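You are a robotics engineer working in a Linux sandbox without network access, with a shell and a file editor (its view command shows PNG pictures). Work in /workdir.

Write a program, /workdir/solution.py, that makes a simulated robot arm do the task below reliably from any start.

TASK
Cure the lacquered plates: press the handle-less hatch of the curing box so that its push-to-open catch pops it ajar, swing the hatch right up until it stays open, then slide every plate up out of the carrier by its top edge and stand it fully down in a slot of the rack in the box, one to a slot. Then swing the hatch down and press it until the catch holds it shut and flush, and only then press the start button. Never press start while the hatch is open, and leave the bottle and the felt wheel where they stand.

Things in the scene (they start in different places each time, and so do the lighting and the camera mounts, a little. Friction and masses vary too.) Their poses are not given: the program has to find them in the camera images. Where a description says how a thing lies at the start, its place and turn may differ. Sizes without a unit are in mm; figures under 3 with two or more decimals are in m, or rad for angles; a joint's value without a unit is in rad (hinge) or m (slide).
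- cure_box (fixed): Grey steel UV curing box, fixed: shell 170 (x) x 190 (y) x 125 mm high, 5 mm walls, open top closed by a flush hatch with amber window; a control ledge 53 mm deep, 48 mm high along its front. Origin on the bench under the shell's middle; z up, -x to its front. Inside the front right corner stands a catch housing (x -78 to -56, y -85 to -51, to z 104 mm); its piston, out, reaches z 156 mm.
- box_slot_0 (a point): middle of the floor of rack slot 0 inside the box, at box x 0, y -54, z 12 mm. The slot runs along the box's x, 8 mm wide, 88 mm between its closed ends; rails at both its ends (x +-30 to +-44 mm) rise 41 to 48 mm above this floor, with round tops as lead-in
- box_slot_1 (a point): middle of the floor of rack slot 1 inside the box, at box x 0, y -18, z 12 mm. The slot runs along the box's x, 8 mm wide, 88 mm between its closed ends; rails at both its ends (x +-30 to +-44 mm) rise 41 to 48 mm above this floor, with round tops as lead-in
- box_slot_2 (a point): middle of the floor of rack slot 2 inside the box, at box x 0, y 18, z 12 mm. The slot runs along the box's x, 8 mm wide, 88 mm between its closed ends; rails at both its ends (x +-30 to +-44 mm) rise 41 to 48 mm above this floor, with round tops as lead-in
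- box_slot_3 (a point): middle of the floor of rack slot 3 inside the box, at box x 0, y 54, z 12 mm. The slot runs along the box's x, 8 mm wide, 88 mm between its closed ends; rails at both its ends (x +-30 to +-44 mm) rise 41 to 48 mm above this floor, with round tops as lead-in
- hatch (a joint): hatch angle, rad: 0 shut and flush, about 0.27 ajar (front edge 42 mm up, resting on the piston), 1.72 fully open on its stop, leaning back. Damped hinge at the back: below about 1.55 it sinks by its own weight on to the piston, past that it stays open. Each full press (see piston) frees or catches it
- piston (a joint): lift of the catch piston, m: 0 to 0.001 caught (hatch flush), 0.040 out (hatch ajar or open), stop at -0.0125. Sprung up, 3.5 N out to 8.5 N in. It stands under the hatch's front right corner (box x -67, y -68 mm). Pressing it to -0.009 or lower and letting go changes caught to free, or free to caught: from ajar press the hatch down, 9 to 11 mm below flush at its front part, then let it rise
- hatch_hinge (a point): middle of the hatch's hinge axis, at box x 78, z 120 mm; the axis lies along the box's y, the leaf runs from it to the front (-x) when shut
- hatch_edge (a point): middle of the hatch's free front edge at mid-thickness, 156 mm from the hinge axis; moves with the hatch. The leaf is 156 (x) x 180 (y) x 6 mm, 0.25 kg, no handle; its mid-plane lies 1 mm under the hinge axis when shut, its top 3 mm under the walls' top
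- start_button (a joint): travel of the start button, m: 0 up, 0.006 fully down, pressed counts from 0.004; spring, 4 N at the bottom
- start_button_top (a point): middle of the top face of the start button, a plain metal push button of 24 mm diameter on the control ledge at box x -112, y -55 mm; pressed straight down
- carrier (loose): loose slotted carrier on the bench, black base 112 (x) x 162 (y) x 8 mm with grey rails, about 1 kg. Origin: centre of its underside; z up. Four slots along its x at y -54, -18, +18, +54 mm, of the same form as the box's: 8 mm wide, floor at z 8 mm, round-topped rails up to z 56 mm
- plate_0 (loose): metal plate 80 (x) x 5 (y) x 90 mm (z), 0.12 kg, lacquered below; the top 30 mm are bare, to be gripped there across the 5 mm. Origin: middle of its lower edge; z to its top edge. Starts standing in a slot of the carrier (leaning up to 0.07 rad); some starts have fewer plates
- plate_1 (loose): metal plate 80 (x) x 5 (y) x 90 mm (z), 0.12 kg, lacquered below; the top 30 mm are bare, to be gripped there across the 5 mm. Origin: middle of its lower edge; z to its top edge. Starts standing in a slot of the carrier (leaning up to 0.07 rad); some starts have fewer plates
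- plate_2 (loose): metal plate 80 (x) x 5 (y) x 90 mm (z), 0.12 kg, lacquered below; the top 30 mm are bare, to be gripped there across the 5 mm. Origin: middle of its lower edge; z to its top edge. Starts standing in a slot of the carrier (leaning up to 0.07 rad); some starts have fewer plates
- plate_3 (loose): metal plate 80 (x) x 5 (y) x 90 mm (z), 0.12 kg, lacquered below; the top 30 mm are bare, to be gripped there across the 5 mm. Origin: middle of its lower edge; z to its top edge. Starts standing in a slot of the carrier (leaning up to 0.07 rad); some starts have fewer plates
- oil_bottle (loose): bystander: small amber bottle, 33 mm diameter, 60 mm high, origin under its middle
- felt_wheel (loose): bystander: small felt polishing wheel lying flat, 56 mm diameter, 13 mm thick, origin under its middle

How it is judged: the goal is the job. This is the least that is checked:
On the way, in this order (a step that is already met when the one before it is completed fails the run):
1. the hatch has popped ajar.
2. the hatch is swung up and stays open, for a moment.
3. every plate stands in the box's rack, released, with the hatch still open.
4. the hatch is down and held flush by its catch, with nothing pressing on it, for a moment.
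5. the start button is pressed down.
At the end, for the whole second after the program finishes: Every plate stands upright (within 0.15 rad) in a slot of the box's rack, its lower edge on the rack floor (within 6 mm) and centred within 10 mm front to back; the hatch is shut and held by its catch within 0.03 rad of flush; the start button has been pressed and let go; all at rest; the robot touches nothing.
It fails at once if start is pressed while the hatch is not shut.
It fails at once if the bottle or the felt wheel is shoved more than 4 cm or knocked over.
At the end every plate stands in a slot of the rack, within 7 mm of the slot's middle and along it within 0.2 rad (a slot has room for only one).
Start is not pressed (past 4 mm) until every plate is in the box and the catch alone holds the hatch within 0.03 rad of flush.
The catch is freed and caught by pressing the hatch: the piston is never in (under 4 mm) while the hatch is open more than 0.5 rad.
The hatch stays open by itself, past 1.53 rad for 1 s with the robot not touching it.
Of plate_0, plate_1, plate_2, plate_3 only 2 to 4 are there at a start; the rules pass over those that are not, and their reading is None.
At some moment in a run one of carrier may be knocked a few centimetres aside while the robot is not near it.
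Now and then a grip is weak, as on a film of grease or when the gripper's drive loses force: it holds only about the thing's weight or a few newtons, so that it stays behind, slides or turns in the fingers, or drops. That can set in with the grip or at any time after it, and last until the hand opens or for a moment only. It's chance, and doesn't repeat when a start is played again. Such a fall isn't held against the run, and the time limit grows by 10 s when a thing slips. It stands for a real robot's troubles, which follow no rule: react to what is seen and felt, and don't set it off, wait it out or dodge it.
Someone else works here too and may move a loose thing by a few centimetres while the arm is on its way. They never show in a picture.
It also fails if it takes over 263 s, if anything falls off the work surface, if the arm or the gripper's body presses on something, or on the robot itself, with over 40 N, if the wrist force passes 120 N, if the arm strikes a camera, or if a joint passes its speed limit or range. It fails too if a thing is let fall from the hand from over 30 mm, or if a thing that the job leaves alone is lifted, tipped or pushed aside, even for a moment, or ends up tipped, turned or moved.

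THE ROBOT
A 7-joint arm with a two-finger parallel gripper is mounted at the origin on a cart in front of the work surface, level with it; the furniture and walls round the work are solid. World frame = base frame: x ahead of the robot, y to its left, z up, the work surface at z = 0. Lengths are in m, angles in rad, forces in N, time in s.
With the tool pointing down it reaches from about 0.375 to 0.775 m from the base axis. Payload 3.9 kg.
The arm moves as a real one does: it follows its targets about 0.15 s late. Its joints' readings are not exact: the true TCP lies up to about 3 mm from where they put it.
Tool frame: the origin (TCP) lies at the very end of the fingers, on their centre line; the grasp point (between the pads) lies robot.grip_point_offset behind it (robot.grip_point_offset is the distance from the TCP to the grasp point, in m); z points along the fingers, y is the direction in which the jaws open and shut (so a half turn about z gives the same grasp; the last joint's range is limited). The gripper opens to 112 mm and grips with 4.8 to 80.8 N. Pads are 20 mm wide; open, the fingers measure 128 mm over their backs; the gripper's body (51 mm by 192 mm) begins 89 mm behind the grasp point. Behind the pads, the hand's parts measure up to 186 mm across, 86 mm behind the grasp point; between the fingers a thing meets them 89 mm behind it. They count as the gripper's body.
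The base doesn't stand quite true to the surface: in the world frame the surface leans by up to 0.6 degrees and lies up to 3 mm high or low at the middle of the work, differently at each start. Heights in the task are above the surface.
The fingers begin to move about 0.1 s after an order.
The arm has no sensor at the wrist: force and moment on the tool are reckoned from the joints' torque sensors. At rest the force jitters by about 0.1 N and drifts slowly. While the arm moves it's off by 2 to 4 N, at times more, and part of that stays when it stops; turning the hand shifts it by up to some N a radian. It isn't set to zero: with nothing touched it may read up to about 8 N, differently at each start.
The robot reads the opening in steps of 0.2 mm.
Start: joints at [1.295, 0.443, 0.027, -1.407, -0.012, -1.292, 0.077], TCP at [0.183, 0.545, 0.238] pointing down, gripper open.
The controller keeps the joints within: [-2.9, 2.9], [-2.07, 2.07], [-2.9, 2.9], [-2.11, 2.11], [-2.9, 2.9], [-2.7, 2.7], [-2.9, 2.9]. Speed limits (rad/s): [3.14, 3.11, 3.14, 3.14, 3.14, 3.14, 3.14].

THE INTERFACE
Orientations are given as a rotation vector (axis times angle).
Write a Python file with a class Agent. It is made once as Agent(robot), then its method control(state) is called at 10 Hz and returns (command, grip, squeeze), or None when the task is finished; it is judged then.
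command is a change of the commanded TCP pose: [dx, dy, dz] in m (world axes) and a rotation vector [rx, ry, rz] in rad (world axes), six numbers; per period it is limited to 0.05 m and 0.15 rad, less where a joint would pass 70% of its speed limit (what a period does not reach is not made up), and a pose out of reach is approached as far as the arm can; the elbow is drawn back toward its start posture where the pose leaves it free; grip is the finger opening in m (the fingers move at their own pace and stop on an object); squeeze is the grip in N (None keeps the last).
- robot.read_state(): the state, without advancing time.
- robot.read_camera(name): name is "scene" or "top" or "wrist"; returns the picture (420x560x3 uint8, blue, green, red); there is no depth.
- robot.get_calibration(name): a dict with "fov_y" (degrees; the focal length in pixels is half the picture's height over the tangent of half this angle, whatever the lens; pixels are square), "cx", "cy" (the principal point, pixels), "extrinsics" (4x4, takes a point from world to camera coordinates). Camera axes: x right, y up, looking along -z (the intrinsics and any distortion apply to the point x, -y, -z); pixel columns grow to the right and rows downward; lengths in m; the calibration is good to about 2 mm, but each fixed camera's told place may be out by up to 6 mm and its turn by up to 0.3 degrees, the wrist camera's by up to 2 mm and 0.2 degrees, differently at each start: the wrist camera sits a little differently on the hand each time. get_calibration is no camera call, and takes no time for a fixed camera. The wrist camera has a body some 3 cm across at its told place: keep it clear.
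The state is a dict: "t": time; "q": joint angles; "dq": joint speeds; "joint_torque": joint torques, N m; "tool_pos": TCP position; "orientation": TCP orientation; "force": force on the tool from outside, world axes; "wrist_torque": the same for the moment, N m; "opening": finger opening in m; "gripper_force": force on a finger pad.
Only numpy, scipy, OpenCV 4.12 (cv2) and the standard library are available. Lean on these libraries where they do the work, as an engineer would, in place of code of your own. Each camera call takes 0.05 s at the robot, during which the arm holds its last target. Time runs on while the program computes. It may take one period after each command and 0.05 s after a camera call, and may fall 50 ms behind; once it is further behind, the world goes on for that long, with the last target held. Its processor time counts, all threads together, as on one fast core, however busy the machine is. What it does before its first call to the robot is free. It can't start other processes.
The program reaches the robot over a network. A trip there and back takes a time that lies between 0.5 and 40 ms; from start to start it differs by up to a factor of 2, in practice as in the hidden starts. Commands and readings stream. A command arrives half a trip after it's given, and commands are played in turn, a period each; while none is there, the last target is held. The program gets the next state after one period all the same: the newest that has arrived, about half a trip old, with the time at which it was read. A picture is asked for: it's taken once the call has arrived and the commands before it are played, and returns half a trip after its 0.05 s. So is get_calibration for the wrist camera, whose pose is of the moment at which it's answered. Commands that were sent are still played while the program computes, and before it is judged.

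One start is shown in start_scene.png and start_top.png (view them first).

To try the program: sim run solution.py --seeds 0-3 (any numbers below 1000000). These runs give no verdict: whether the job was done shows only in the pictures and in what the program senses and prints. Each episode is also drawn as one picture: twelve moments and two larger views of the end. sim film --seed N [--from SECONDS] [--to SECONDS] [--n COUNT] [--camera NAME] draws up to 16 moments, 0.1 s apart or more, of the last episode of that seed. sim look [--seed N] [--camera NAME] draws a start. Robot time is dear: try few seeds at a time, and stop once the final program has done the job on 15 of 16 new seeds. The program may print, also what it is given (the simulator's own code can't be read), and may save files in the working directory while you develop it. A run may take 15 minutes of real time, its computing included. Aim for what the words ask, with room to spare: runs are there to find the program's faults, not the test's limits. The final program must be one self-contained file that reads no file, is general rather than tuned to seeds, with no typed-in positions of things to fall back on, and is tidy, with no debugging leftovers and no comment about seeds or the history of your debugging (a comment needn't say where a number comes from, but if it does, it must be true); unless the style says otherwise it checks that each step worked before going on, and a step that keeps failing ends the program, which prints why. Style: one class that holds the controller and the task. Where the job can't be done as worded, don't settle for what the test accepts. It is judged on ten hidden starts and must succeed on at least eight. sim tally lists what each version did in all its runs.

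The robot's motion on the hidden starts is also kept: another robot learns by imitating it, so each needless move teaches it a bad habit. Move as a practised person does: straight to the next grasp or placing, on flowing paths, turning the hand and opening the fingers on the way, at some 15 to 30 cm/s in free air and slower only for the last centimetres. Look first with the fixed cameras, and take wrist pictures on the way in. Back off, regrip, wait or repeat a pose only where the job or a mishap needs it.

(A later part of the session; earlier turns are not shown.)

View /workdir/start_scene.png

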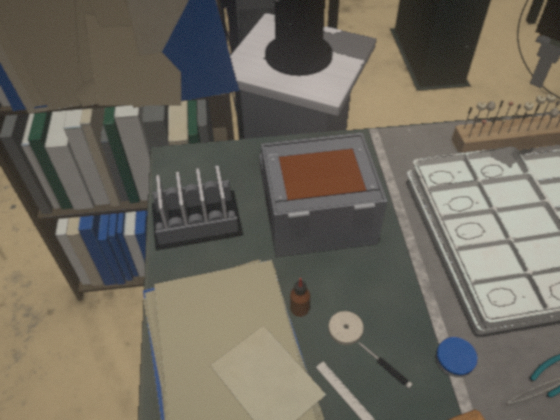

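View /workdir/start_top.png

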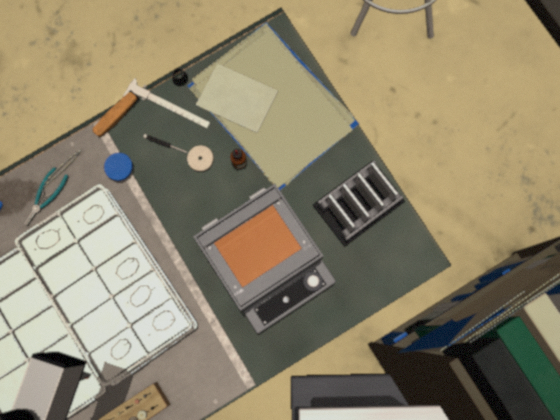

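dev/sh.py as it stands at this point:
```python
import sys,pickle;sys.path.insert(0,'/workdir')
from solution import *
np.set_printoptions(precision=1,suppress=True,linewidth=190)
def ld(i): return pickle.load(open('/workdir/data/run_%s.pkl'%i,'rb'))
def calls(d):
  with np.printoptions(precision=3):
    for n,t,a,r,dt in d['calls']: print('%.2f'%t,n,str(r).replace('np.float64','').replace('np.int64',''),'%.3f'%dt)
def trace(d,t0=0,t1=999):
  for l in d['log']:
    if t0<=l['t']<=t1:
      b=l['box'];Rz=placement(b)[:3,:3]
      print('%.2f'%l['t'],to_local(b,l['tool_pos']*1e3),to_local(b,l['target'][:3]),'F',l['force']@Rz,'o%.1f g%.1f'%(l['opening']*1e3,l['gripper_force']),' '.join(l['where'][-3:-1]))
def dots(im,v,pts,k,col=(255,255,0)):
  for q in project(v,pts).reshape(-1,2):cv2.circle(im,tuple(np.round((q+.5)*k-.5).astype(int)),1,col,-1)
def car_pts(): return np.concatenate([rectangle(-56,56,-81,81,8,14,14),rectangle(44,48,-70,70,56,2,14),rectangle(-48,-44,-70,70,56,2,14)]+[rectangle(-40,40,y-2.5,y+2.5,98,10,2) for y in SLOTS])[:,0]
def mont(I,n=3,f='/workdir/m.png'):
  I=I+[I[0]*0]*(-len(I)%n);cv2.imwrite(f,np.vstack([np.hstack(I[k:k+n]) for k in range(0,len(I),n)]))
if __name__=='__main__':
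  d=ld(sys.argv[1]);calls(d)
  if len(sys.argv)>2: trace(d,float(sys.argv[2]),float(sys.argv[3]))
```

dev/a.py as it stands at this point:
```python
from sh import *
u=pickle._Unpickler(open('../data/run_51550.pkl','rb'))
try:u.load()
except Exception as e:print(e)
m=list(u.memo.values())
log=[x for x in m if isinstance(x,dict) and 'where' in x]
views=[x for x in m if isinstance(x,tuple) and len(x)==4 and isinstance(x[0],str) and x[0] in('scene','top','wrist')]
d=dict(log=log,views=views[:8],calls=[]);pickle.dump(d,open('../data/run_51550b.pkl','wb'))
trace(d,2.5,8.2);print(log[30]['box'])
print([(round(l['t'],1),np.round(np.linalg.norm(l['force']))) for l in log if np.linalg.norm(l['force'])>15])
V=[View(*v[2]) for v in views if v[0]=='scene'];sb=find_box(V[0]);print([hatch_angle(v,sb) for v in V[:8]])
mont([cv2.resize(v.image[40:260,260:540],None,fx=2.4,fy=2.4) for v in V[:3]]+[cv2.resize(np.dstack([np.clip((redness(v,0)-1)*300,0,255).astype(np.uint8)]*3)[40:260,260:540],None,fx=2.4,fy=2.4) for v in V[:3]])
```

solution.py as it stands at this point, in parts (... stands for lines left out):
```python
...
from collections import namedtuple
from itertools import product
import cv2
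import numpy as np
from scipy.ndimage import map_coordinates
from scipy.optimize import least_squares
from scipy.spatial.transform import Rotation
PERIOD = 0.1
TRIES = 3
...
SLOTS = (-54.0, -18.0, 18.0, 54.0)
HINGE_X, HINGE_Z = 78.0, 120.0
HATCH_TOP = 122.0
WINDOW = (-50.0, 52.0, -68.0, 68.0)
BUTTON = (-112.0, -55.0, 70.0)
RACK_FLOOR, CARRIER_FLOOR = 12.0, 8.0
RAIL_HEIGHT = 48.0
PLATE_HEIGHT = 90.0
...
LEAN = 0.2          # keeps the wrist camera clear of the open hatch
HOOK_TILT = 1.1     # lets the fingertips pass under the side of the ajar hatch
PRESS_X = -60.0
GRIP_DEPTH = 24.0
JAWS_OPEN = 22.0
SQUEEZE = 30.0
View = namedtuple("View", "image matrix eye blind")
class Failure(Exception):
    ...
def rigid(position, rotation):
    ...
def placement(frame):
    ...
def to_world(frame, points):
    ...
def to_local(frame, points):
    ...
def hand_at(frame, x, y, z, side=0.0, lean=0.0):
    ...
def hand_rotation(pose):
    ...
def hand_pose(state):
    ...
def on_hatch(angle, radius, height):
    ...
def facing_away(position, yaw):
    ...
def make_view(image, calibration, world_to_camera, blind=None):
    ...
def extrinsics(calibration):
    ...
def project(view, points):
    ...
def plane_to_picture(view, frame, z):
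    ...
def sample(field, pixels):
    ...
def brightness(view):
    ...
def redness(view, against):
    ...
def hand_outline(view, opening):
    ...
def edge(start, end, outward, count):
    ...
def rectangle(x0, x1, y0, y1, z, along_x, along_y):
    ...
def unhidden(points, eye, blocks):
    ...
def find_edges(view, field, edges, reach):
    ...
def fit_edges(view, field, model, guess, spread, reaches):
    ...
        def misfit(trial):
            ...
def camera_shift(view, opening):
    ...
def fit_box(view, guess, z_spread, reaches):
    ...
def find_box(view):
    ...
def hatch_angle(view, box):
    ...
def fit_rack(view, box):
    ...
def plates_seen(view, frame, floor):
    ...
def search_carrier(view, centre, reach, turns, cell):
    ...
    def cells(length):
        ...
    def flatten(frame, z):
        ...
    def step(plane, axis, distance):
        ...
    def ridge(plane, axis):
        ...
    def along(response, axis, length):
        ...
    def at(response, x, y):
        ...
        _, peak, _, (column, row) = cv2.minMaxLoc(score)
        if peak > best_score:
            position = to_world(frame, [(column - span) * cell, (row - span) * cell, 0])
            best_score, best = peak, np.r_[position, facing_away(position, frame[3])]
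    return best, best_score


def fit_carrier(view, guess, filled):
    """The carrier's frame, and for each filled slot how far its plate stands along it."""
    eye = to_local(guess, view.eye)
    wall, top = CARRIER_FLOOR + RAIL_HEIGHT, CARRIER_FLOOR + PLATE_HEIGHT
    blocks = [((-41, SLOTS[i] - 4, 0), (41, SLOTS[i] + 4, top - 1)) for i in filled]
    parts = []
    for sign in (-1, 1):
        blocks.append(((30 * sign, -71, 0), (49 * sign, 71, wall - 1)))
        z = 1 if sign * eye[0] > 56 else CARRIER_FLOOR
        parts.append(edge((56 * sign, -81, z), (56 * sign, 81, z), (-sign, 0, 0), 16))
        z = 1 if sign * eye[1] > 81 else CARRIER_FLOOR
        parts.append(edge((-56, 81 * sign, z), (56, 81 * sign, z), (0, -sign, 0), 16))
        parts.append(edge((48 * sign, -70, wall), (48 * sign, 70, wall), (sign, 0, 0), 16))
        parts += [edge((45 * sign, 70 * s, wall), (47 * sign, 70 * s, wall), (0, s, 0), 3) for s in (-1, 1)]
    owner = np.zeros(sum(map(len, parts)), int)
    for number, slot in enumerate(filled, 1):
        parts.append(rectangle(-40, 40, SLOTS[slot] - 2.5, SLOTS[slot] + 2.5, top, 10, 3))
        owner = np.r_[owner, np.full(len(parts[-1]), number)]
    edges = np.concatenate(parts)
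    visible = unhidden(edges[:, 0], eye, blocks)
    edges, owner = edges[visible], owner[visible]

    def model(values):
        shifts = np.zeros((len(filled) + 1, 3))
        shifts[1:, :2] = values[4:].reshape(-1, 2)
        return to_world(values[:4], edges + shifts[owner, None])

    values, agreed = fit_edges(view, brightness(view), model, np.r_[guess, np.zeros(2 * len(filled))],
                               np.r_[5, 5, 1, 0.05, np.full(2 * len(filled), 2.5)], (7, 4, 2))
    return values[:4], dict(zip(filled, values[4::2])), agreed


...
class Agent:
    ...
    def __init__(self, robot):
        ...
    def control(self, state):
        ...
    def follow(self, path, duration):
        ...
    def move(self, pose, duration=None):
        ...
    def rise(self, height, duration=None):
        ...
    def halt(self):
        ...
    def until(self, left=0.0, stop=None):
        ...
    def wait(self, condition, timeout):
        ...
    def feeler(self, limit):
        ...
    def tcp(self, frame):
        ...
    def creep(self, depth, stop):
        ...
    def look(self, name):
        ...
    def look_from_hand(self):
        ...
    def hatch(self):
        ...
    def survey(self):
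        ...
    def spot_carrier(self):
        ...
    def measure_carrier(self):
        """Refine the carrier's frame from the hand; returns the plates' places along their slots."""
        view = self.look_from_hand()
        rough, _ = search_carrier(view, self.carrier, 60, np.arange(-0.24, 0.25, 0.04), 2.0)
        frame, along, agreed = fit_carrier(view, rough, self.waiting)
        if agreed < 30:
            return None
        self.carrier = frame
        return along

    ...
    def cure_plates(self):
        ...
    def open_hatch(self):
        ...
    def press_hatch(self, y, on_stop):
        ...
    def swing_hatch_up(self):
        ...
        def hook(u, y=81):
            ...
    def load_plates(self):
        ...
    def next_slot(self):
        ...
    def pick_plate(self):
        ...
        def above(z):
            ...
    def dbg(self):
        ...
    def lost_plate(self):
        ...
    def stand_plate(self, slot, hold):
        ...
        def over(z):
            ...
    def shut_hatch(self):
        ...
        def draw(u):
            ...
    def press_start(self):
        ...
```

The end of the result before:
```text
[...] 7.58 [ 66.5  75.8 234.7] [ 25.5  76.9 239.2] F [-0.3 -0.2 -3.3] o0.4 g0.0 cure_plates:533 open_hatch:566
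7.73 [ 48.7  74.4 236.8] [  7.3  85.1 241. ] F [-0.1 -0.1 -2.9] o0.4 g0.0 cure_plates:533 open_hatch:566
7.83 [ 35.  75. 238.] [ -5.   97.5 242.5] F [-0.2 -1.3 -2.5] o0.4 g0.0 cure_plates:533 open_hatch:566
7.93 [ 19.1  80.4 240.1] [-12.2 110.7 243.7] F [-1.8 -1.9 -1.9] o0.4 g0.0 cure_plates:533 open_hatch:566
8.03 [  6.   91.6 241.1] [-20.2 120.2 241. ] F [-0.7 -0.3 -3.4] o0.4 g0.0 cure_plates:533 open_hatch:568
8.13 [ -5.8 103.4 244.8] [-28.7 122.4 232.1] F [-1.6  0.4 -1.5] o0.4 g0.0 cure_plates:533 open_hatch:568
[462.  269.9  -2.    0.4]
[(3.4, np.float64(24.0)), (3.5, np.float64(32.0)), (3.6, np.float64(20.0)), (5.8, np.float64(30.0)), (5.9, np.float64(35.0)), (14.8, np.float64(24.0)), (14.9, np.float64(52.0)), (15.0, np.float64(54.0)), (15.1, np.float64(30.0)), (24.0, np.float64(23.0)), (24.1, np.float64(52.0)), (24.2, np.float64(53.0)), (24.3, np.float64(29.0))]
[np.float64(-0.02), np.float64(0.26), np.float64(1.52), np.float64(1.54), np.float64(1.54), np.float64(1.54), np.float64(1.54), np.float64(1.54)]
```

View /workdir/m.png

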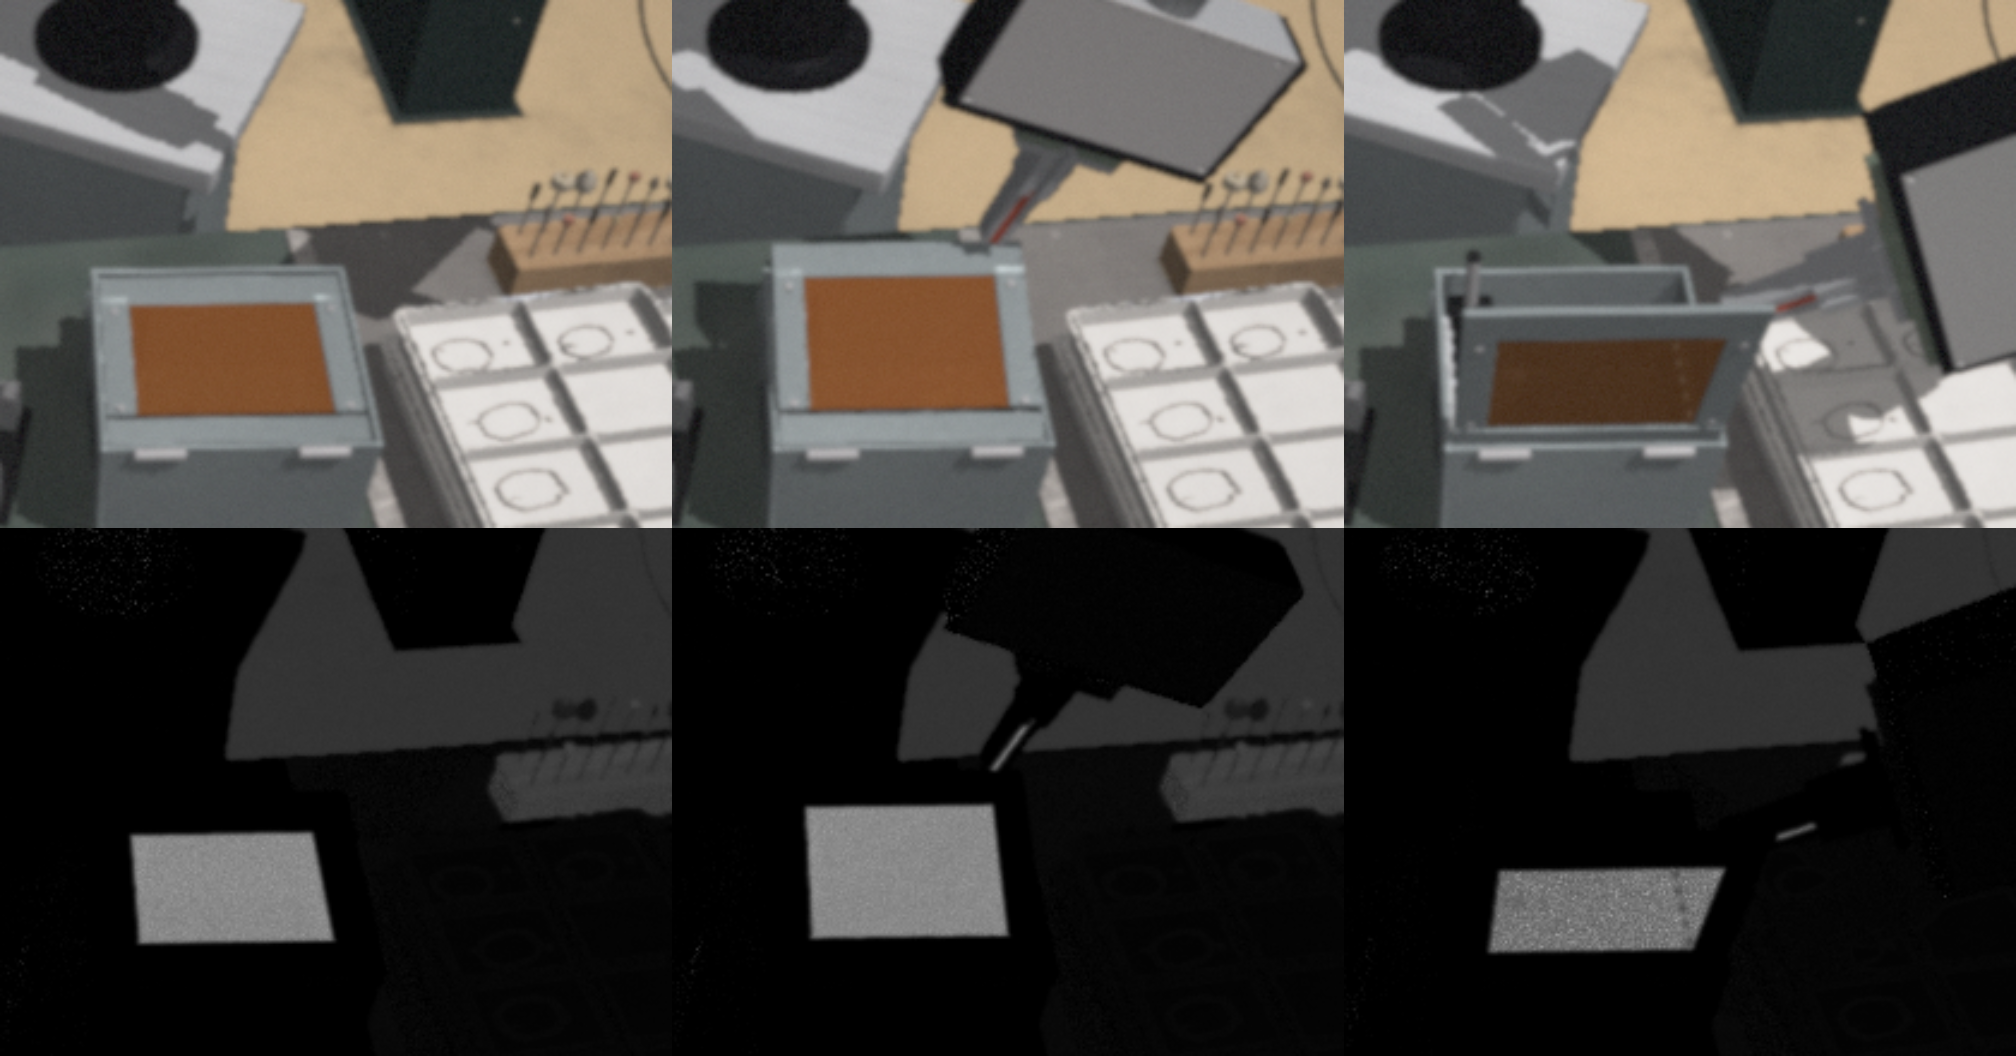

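```bash
cd /workdir/dev; cat > a.py <<'E'
from sh import *
I=[]
for i in ('51550b','35785','67485'):
  d=ld(i);V=[View(*v[2]) for v in d['views'] if v[0]=='scene'];sb=find_box(V[0]);print(sb,[round(hatch_angle(v,sb),2) for v in V[:8]])
  for v,A in((V[0],[0]),(V[3],[1.54,1.72])):
    im=cv2.resize(v.image,None,fx=5,fy=5,interpolation=cv2.INTER_CUBIC)
    for a,col in zip(A,[(0,255,0),(255,255,0)]):
      p=np.concatenate([rectangle(*WINDOW,122,20,20),rectangle(-78,78,-90,90,122,30,30)])[:,0];x,z=on_hatch(a,78-p[:,0],2);dots(im,v,to_world(sb,np.c_[x,p[:,1],z]),5,col)
    I.append(cv2.getRectSubPix(im,(800,550),tuple(map(float,5*project(v,sb[:3]+[0,0,122])))))
mont(I,2)
E
python3 a.py; for i in 53553 67485 60056 63249 21471 27105 96946; do python3 sh.py $i | grep hatch_angle | tr '\n' ' '; echo; done
```

View /workdir/m.png

```text
[469.8 277.5  -0.    0.4] [np.float64(-0.02), np.float64(0.26), np.float64(1.52), np.float64(1.54), np.float64(1.54), np.float64(1.54)]
[498.9 270.2  -0.    0.6] [np.float64(0.0), np.float64(0.26), np.float64(1.66), np.float64(1.7), np.float64(1.7), np.float64(1.7), np.float64(1.7), np.float64(1.7)]
[473.4 259.1  -0.    0.4] [np.float64(0.0), np.float64(0.28), np.float64(1.7), np.float64(1.72), np.float64(1.72), np.float64(1.72), np.float64(0.0)]
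4.52 hatch_angle 0.28 0.008 7.78 hatch_angle 1.68 0.008 35.58 hatch_angle 0.0 0.004 
4.24 hatch_angle 0.28 0.008 7.51 hatch_angle 1.7 0.004 34.02 hatch_angle 0.0 0.004 
4.44 hatch_angle 0.28 0.004 7.71 hatch_angle 1.7 0.004 43.51 hatch_angle 0.019999999999999997 0.004 
4.83 hatch_angle 0.28 0.004 8.08 hatch_angle 1.68 0.004 34.87 hatch_angle 0.0 0.004 
4.47 hatch_angle 0.28 0.004 7.74 hatch_angle 1.7 0.004 34.94 hatch_angle 0.0 0.008 
4.42 hatch_angle 0.28 0.000 7.68 hatch_angle 1.68 0.000 35.18 hatch_angle 0.0 0.004 
4.54 hatch_angle 0.28 0.004 7.81 hatch_angle 1.7 0.004 35.23 hatch_angle 0.0 0.004
```

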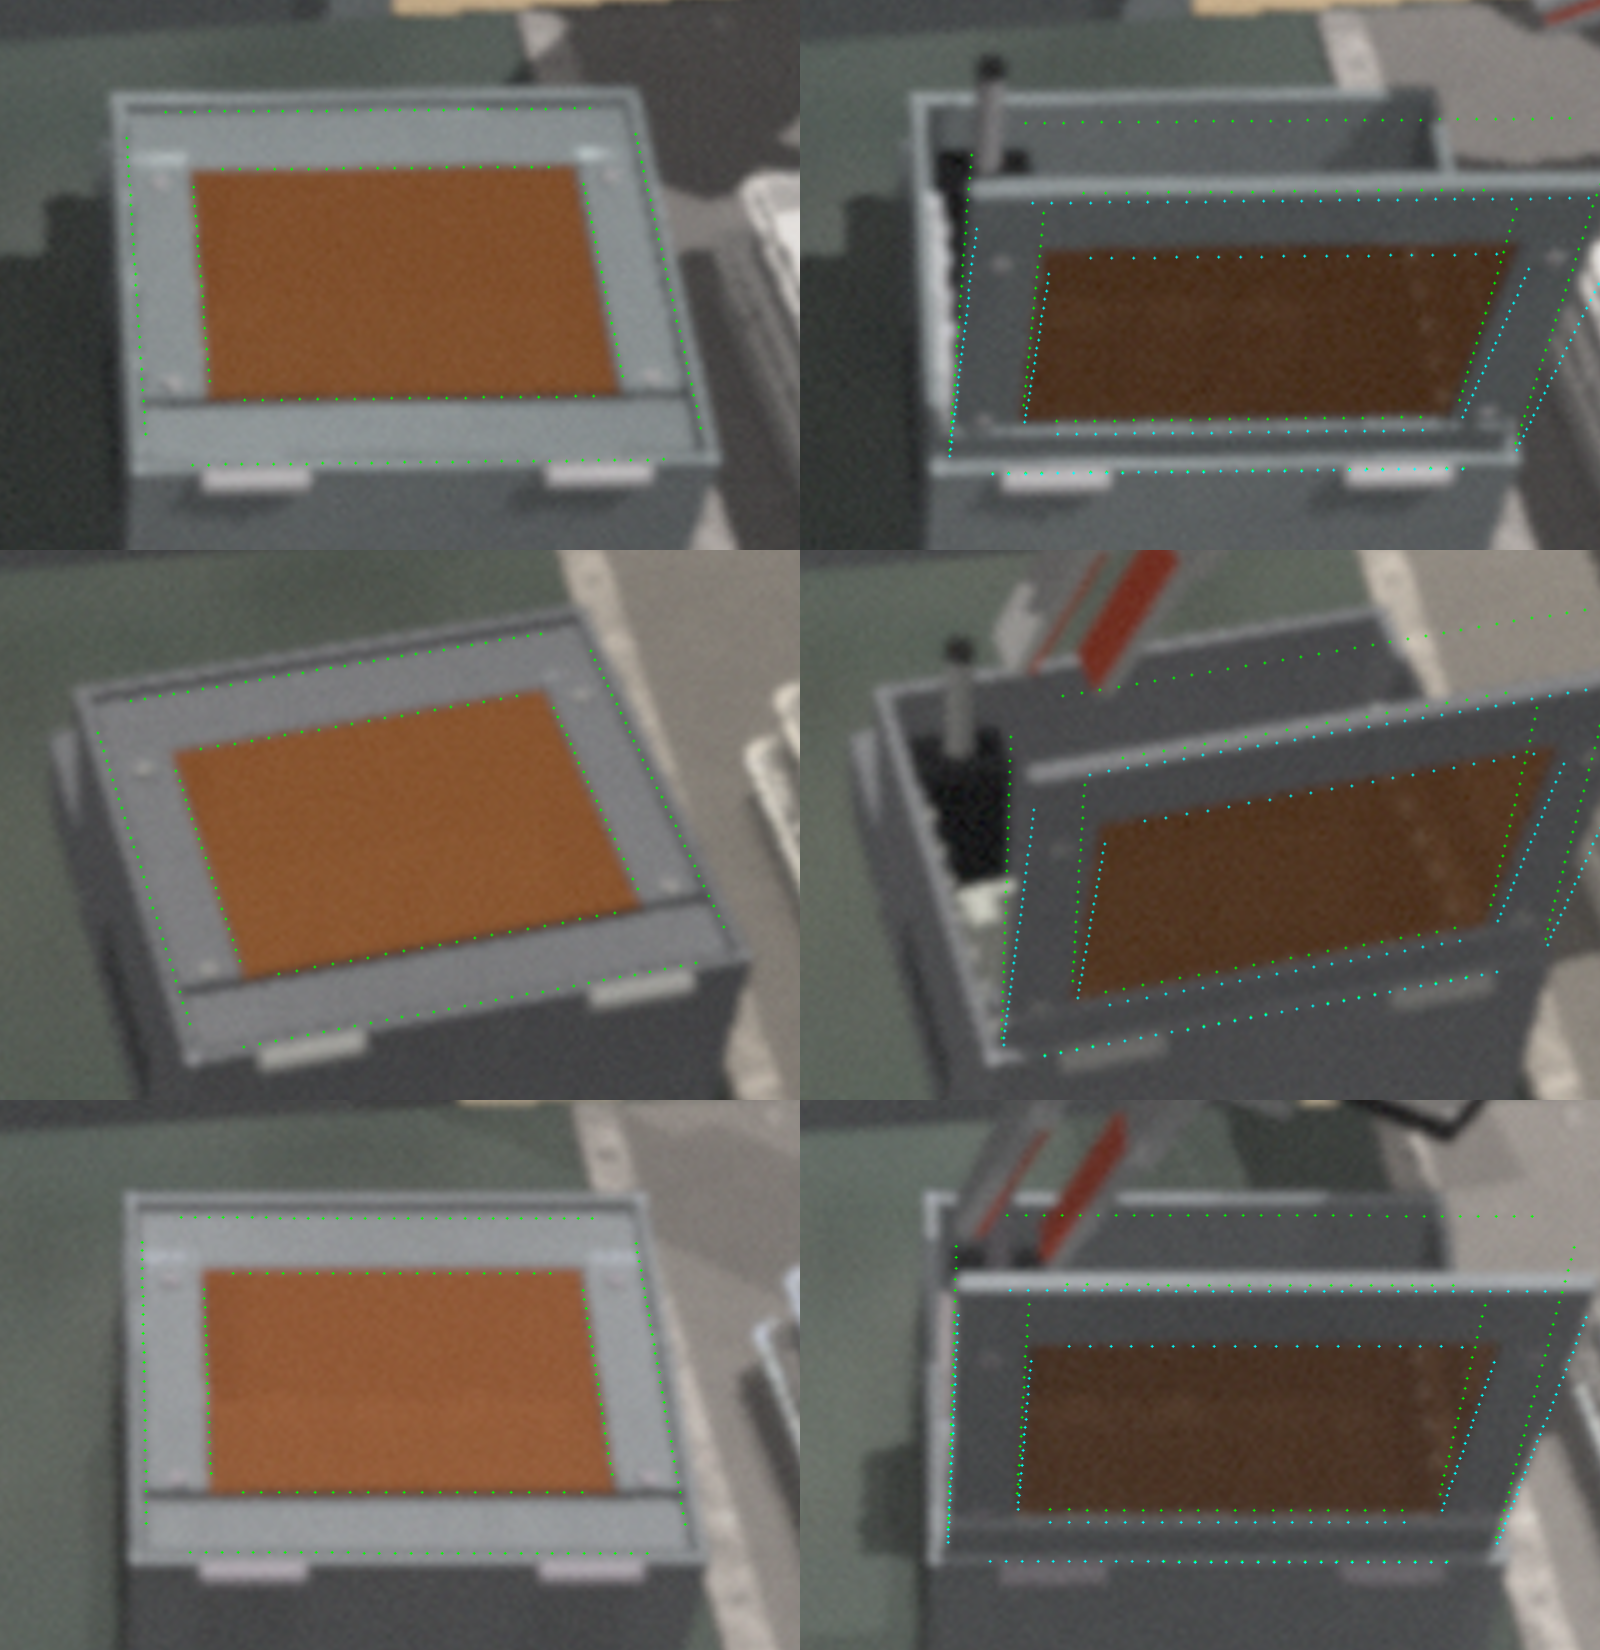

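```bash
cd /workdir/dev; cat > a.py <<'E'
from sh import *
I=[]
for i in ('53553','27105','60056'):
  d=ld(i)
  for n,t,a,r,dt in [c for c in d['calls'] if c[0]=='fit_rack'][-3::2]+[c for c in d['calls'] if c[0]=='plates_seen'][-1:]:
    v=View(*a[0]);im=cv2.resize(v.image,None,fx=4,fy=4,interpolation=cv2.INTER_CUBIC)
    if n=='fit_rack': dots(im,v,to_world(r,np.concatenate([rectangle(44,48,-70,70,60,2,14)]+[rectangle(30,44,y-4,y+4,47,4,2) for y in SLOTS])[:,0]),4)
    I.append(im[660:1380,900:1560] if n=='fit_rack' else im[660:1380,700:1360])
mont(I,3)
for i in '35785 53553 67485 60056 63249 21471 27105 96946'.split():
  d=ld(i);b0=[c for c in d['calls'] if c[0]=='fit_box'][-1][3]
  with np.printoptions(precision=2): print(b0[2].round(1),[np.r_[to_local(b0,c[3][:3])[:2],100*(c[3][3]-b0[3])] for c in d['calls'] if c[0]=='fit_rack'],'stop',min(to_local(b0,l['tool_pos']*1e3)[2] for l in d['log'] if l['t']<5).round(1))
E
python3 a.py
```

View /workdir/m.png

```text
0.4 [array([ 0.02, -0.19, -0.24]), array([-0.11, -0.24, -0.32]), array([-0.35, -0.93,  0.04]), array([-0.47, -0.94, -0.09])] stop 110.2
-1.9 [array([ 0.69, -0.74,  0.28]), array([ 0.56, -2.03,  0.16]), array([ 0.47, -1.25,  0.37])] stop 108.3
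1.2 [array([ 0.35,  0.12, -0.5 ]), array([ 0.  , -0.14, -0.56]), array([-0.29, -0.74, -0.27])] stop 112.0
-0.3 [array([ 1.31, -0.61,  0.09]), array([ 1.25, -0.29, -0.46]), array([ 1.26, -0.94, -0.36]), array([ 1.11, -0.21, -0.54])] stop 109.9
4.1 [array([-0.31, -0.71, -0.22]), array([-0.52, -0.09, -0.33]), array([-0.64, -0.38, -0.35])] stop 108.7
2.1 [array([ 0.82, -0.24,  0.04]), array([ 0.61, -0.18, -0.21]), array([ 0.32, -0.23, -0.18])] stop 109.5
0.7 [array([ 0.41,  0.09, -0.35]), array([ 0.12, -0.4 , -0.3 ]), array([ 0.2 , -0.36,  0.07])] stop 109.3
0.8 [array([-0.19, -0.43, -0.32]), array([-0.33, -1.1 , -0.46]), array([-0.53, -1.49, -0.21])] stop 108.6
```

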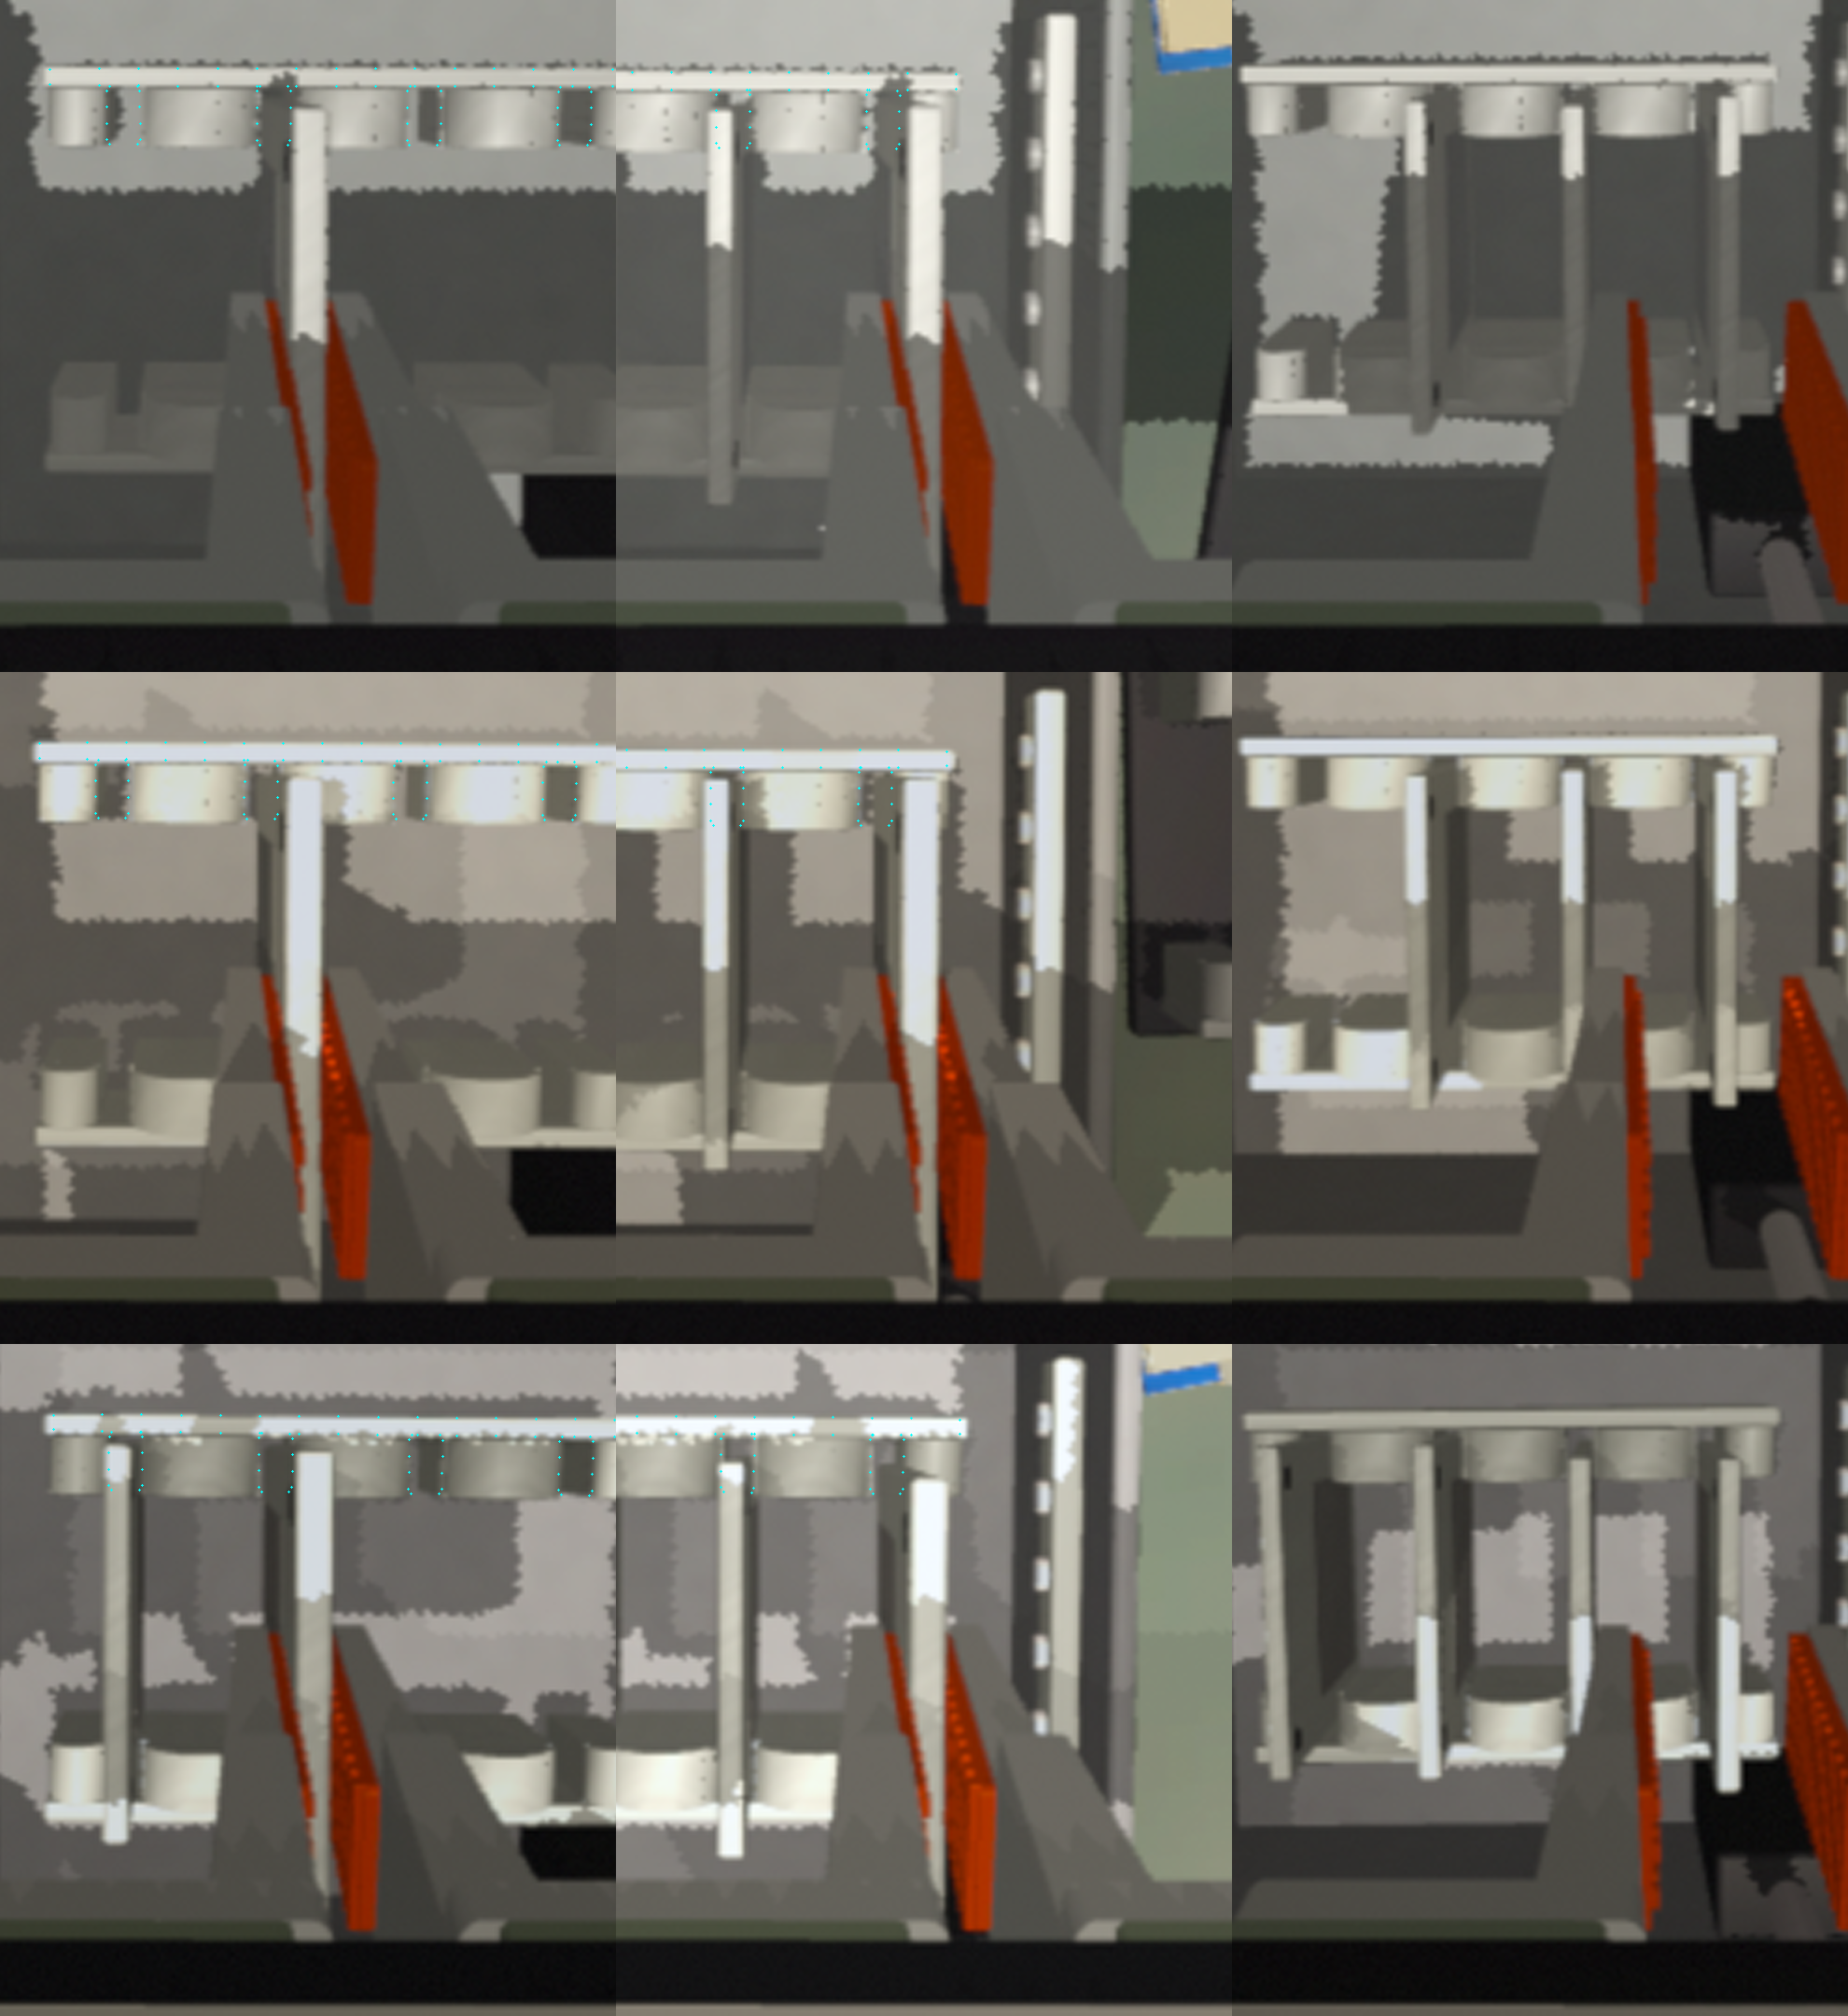

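```bash
cd /workdir/dev; cat > a.py <<'E'
from sh import *
import solution as S
I=[]
for i in '35785 53553 67485 60056 63249 21471 27105 96946'.split():
  d=ld(i);C=[c for c in d['calls'] if c[0]=='fit_carrier']
  for n,t,a,r,dt in C:
    v=View(*a[0]);f=r[0];F=brightness(v)
    def res(E):
      px,nn,ok=find_edges(v,F,to_world(f,E),3);q=project(v,to_world(f,E));s=np.abs(((q[:,2]-q[:,0])*nn).sum(1))
      return np.median((((px-q[:,0])*nn).sum(1)/s)[ok]) if ok.any() else np.nan
    print(i,'%.1f'%t,f[:3],np.array([res(edge((56,-81,8),(56,81,8),(-1,0,0),16)),res(edge((-20,81,8),(56,81,8),(0,-1,0),16)),res(edge((40,-81,8),(56,-81,8),(0,1,0),6)),res(edge((48,-70,56),(48,70,56),(1,0,0),16)),res(edge((45,70,56),(47,70,56),(0,1,0),3)),res(edge((45,-70,56),(47,-70,56),(0,-1,0),3))]),np.array(list(r[1].values())),r[2])
    if i in('60056',) or (i in ('53553','27105') and t>22):
      im=cv2.resize(v.image,None,fx=3,fy=3,interpolation=cv2.INTER_CUBIC);dots(im,v,to_world(f,car_pts()),3)
      I.append(cv2.getRectSubPix(im,(700,560),tuple(map(float,3*project(v,f[:3]+[0,0,70])))))
mont(I,3)
E
python3 a.py
```

View /workdir/m.png

```text
35785 9.1 [599.2  63.   -2.6] [ 0.9  0.  -0.8  0.1  nan -1. ] [-0.4 -1.1 -1.   0.4] 116
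35785 9.6 [599.   63.2  -4. ] [ 0.8  0.1 -1.   0.1  1.8 -0.1] [-0.6 -0.9 -1.1  0.6] 117
35785 17.1 [597.9  63.9  -3.3] [ 0.7 -0.2 -0.4  0.2  1.6  0.2] [ 3.1 -0.4 -0.9] 111
35785 24.5 [597.5  63.9  -1.1] [ 0.8 -0.1  0.6  0.1  0.2  0. ] [-0.3 -0.2] 96
35785 31.7 [597.   64.2  -3.7] [ 0.7 -0.8 -0.1  0.  -0.1  1.8] [-0.2] 92
53553 9.5 [565.   50.9  -3.6] [-0.1 -0.1 -0.6 -0.1  1.7 -0. ] [-0.7 -1.5 -1.3] 94
53553 17.0 [564.1  51.9  -4.4] [-0.1  0.3 -1.2 -0.1  0.1  1.7] [0. 0.] 57
53553 24.5 [563.7  51.6  -2.8] [-0.1 -0.2 -0.  -0.1 -0.4  1.6] [-0.5] 79
67485 9.1 [573.6  50.    0.3] [ 0.4 -0.   0.4  0.2  nan -2. ] [-0.   1.1  0.7] 124
67485 16.2 [573.3  50.1   0.3] [ 0.6  0.1  0.3  0.2  1.7 -0.9] [-0.3  0.9] 97
67485 23.2 [573.2  50.1   0.6] [0.8 0.  0.3 0.1 0.4 0.2] [-0.4] 84
60056 9.3 [551.8  44.4  -6.1] [ 0.3  0.  -1.3  0.1  nan -0.1] [-2.2 -1.5 -1.3 -0.6] 142
60056 16.9 [551.3  45.5  -5.9] [ 0.4 -0.1 -1.   0.1  1.3  1.3] [-0.3 -1.1 -1. ] 111
60056 24.5 [586.7  37.9  -6.2] [ 0.2 -0.1 -1.   0.   0.4  nan] [ 1.1 -0. ] 76
60056 32.2 [583.8  37.5  -3.9] [ 0.3 -0.3 -0.1  0.1 -0.   1.8] [-0.] 74
63249 9.7 [593.4  57.5   2.1] [ 0.4  0.1  0.3  0.2  nan -1.4] [0.5 0.7 0.8] 105
63249 16.7 [592.2  59.    1.7] [ 0.7 -0.1 -0.2  0.2  1.6 -0.2] [3.7 0.2] 96
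63249 23.7 [590.6  60.2   1.6] [ 0.9 -0.6 -0.1  0.  -0.2  1.8] [0.3] 81
21471 9.5 [581.2  64.2  -0.7] [ 0.1 -0.  -0.6  0.1  1.6 -0.1] [-0.6 -1.5  0.2] 107
21471 16.9 [547.8  74.6   0.2] [ 0.2 -0.1 -0.   0.1  nan  0.3] [-0.2 -1.2] 86
21471 23.9 [546.8  75.4  -0.2] [ 0.2 -0.2  0.   0.1 -0.2  1.5] [-0.] 61
27105 9.2 [571.7  61.8  -0.9] [ 0.4 -0.   0.1  0.2  nan -1.7] [-0.6 -0.7 -0.8] 111
27105 16.7 [571.4  61.8  -2.1] [ 0.4  0.  -0.6  0.2  1.6 -0.2] [-0.9 -0.6] 103
27105 24.0 [571.3  61.4  -1.4] [ 0.4 -0.1  0.1  0.2 -0.5  1.4] [-0.5] 82
96946 9.4 [550.3  66.8  -0.4] [ 1.  -0.1  0.1  0.1  nan -1.7] [-0.8 -0.1 -0. ] 104
96946 16.5 [549.5  67.1  -0.7] [ 0.8  0.  -0.   0.2  1.8 -0.9] [-0.2  0.4] 101
96946 23.5 [549.2  67.   -0.8] [0.6 0.  0.5 0.1 0.7 0.1] [0.2] 88
```

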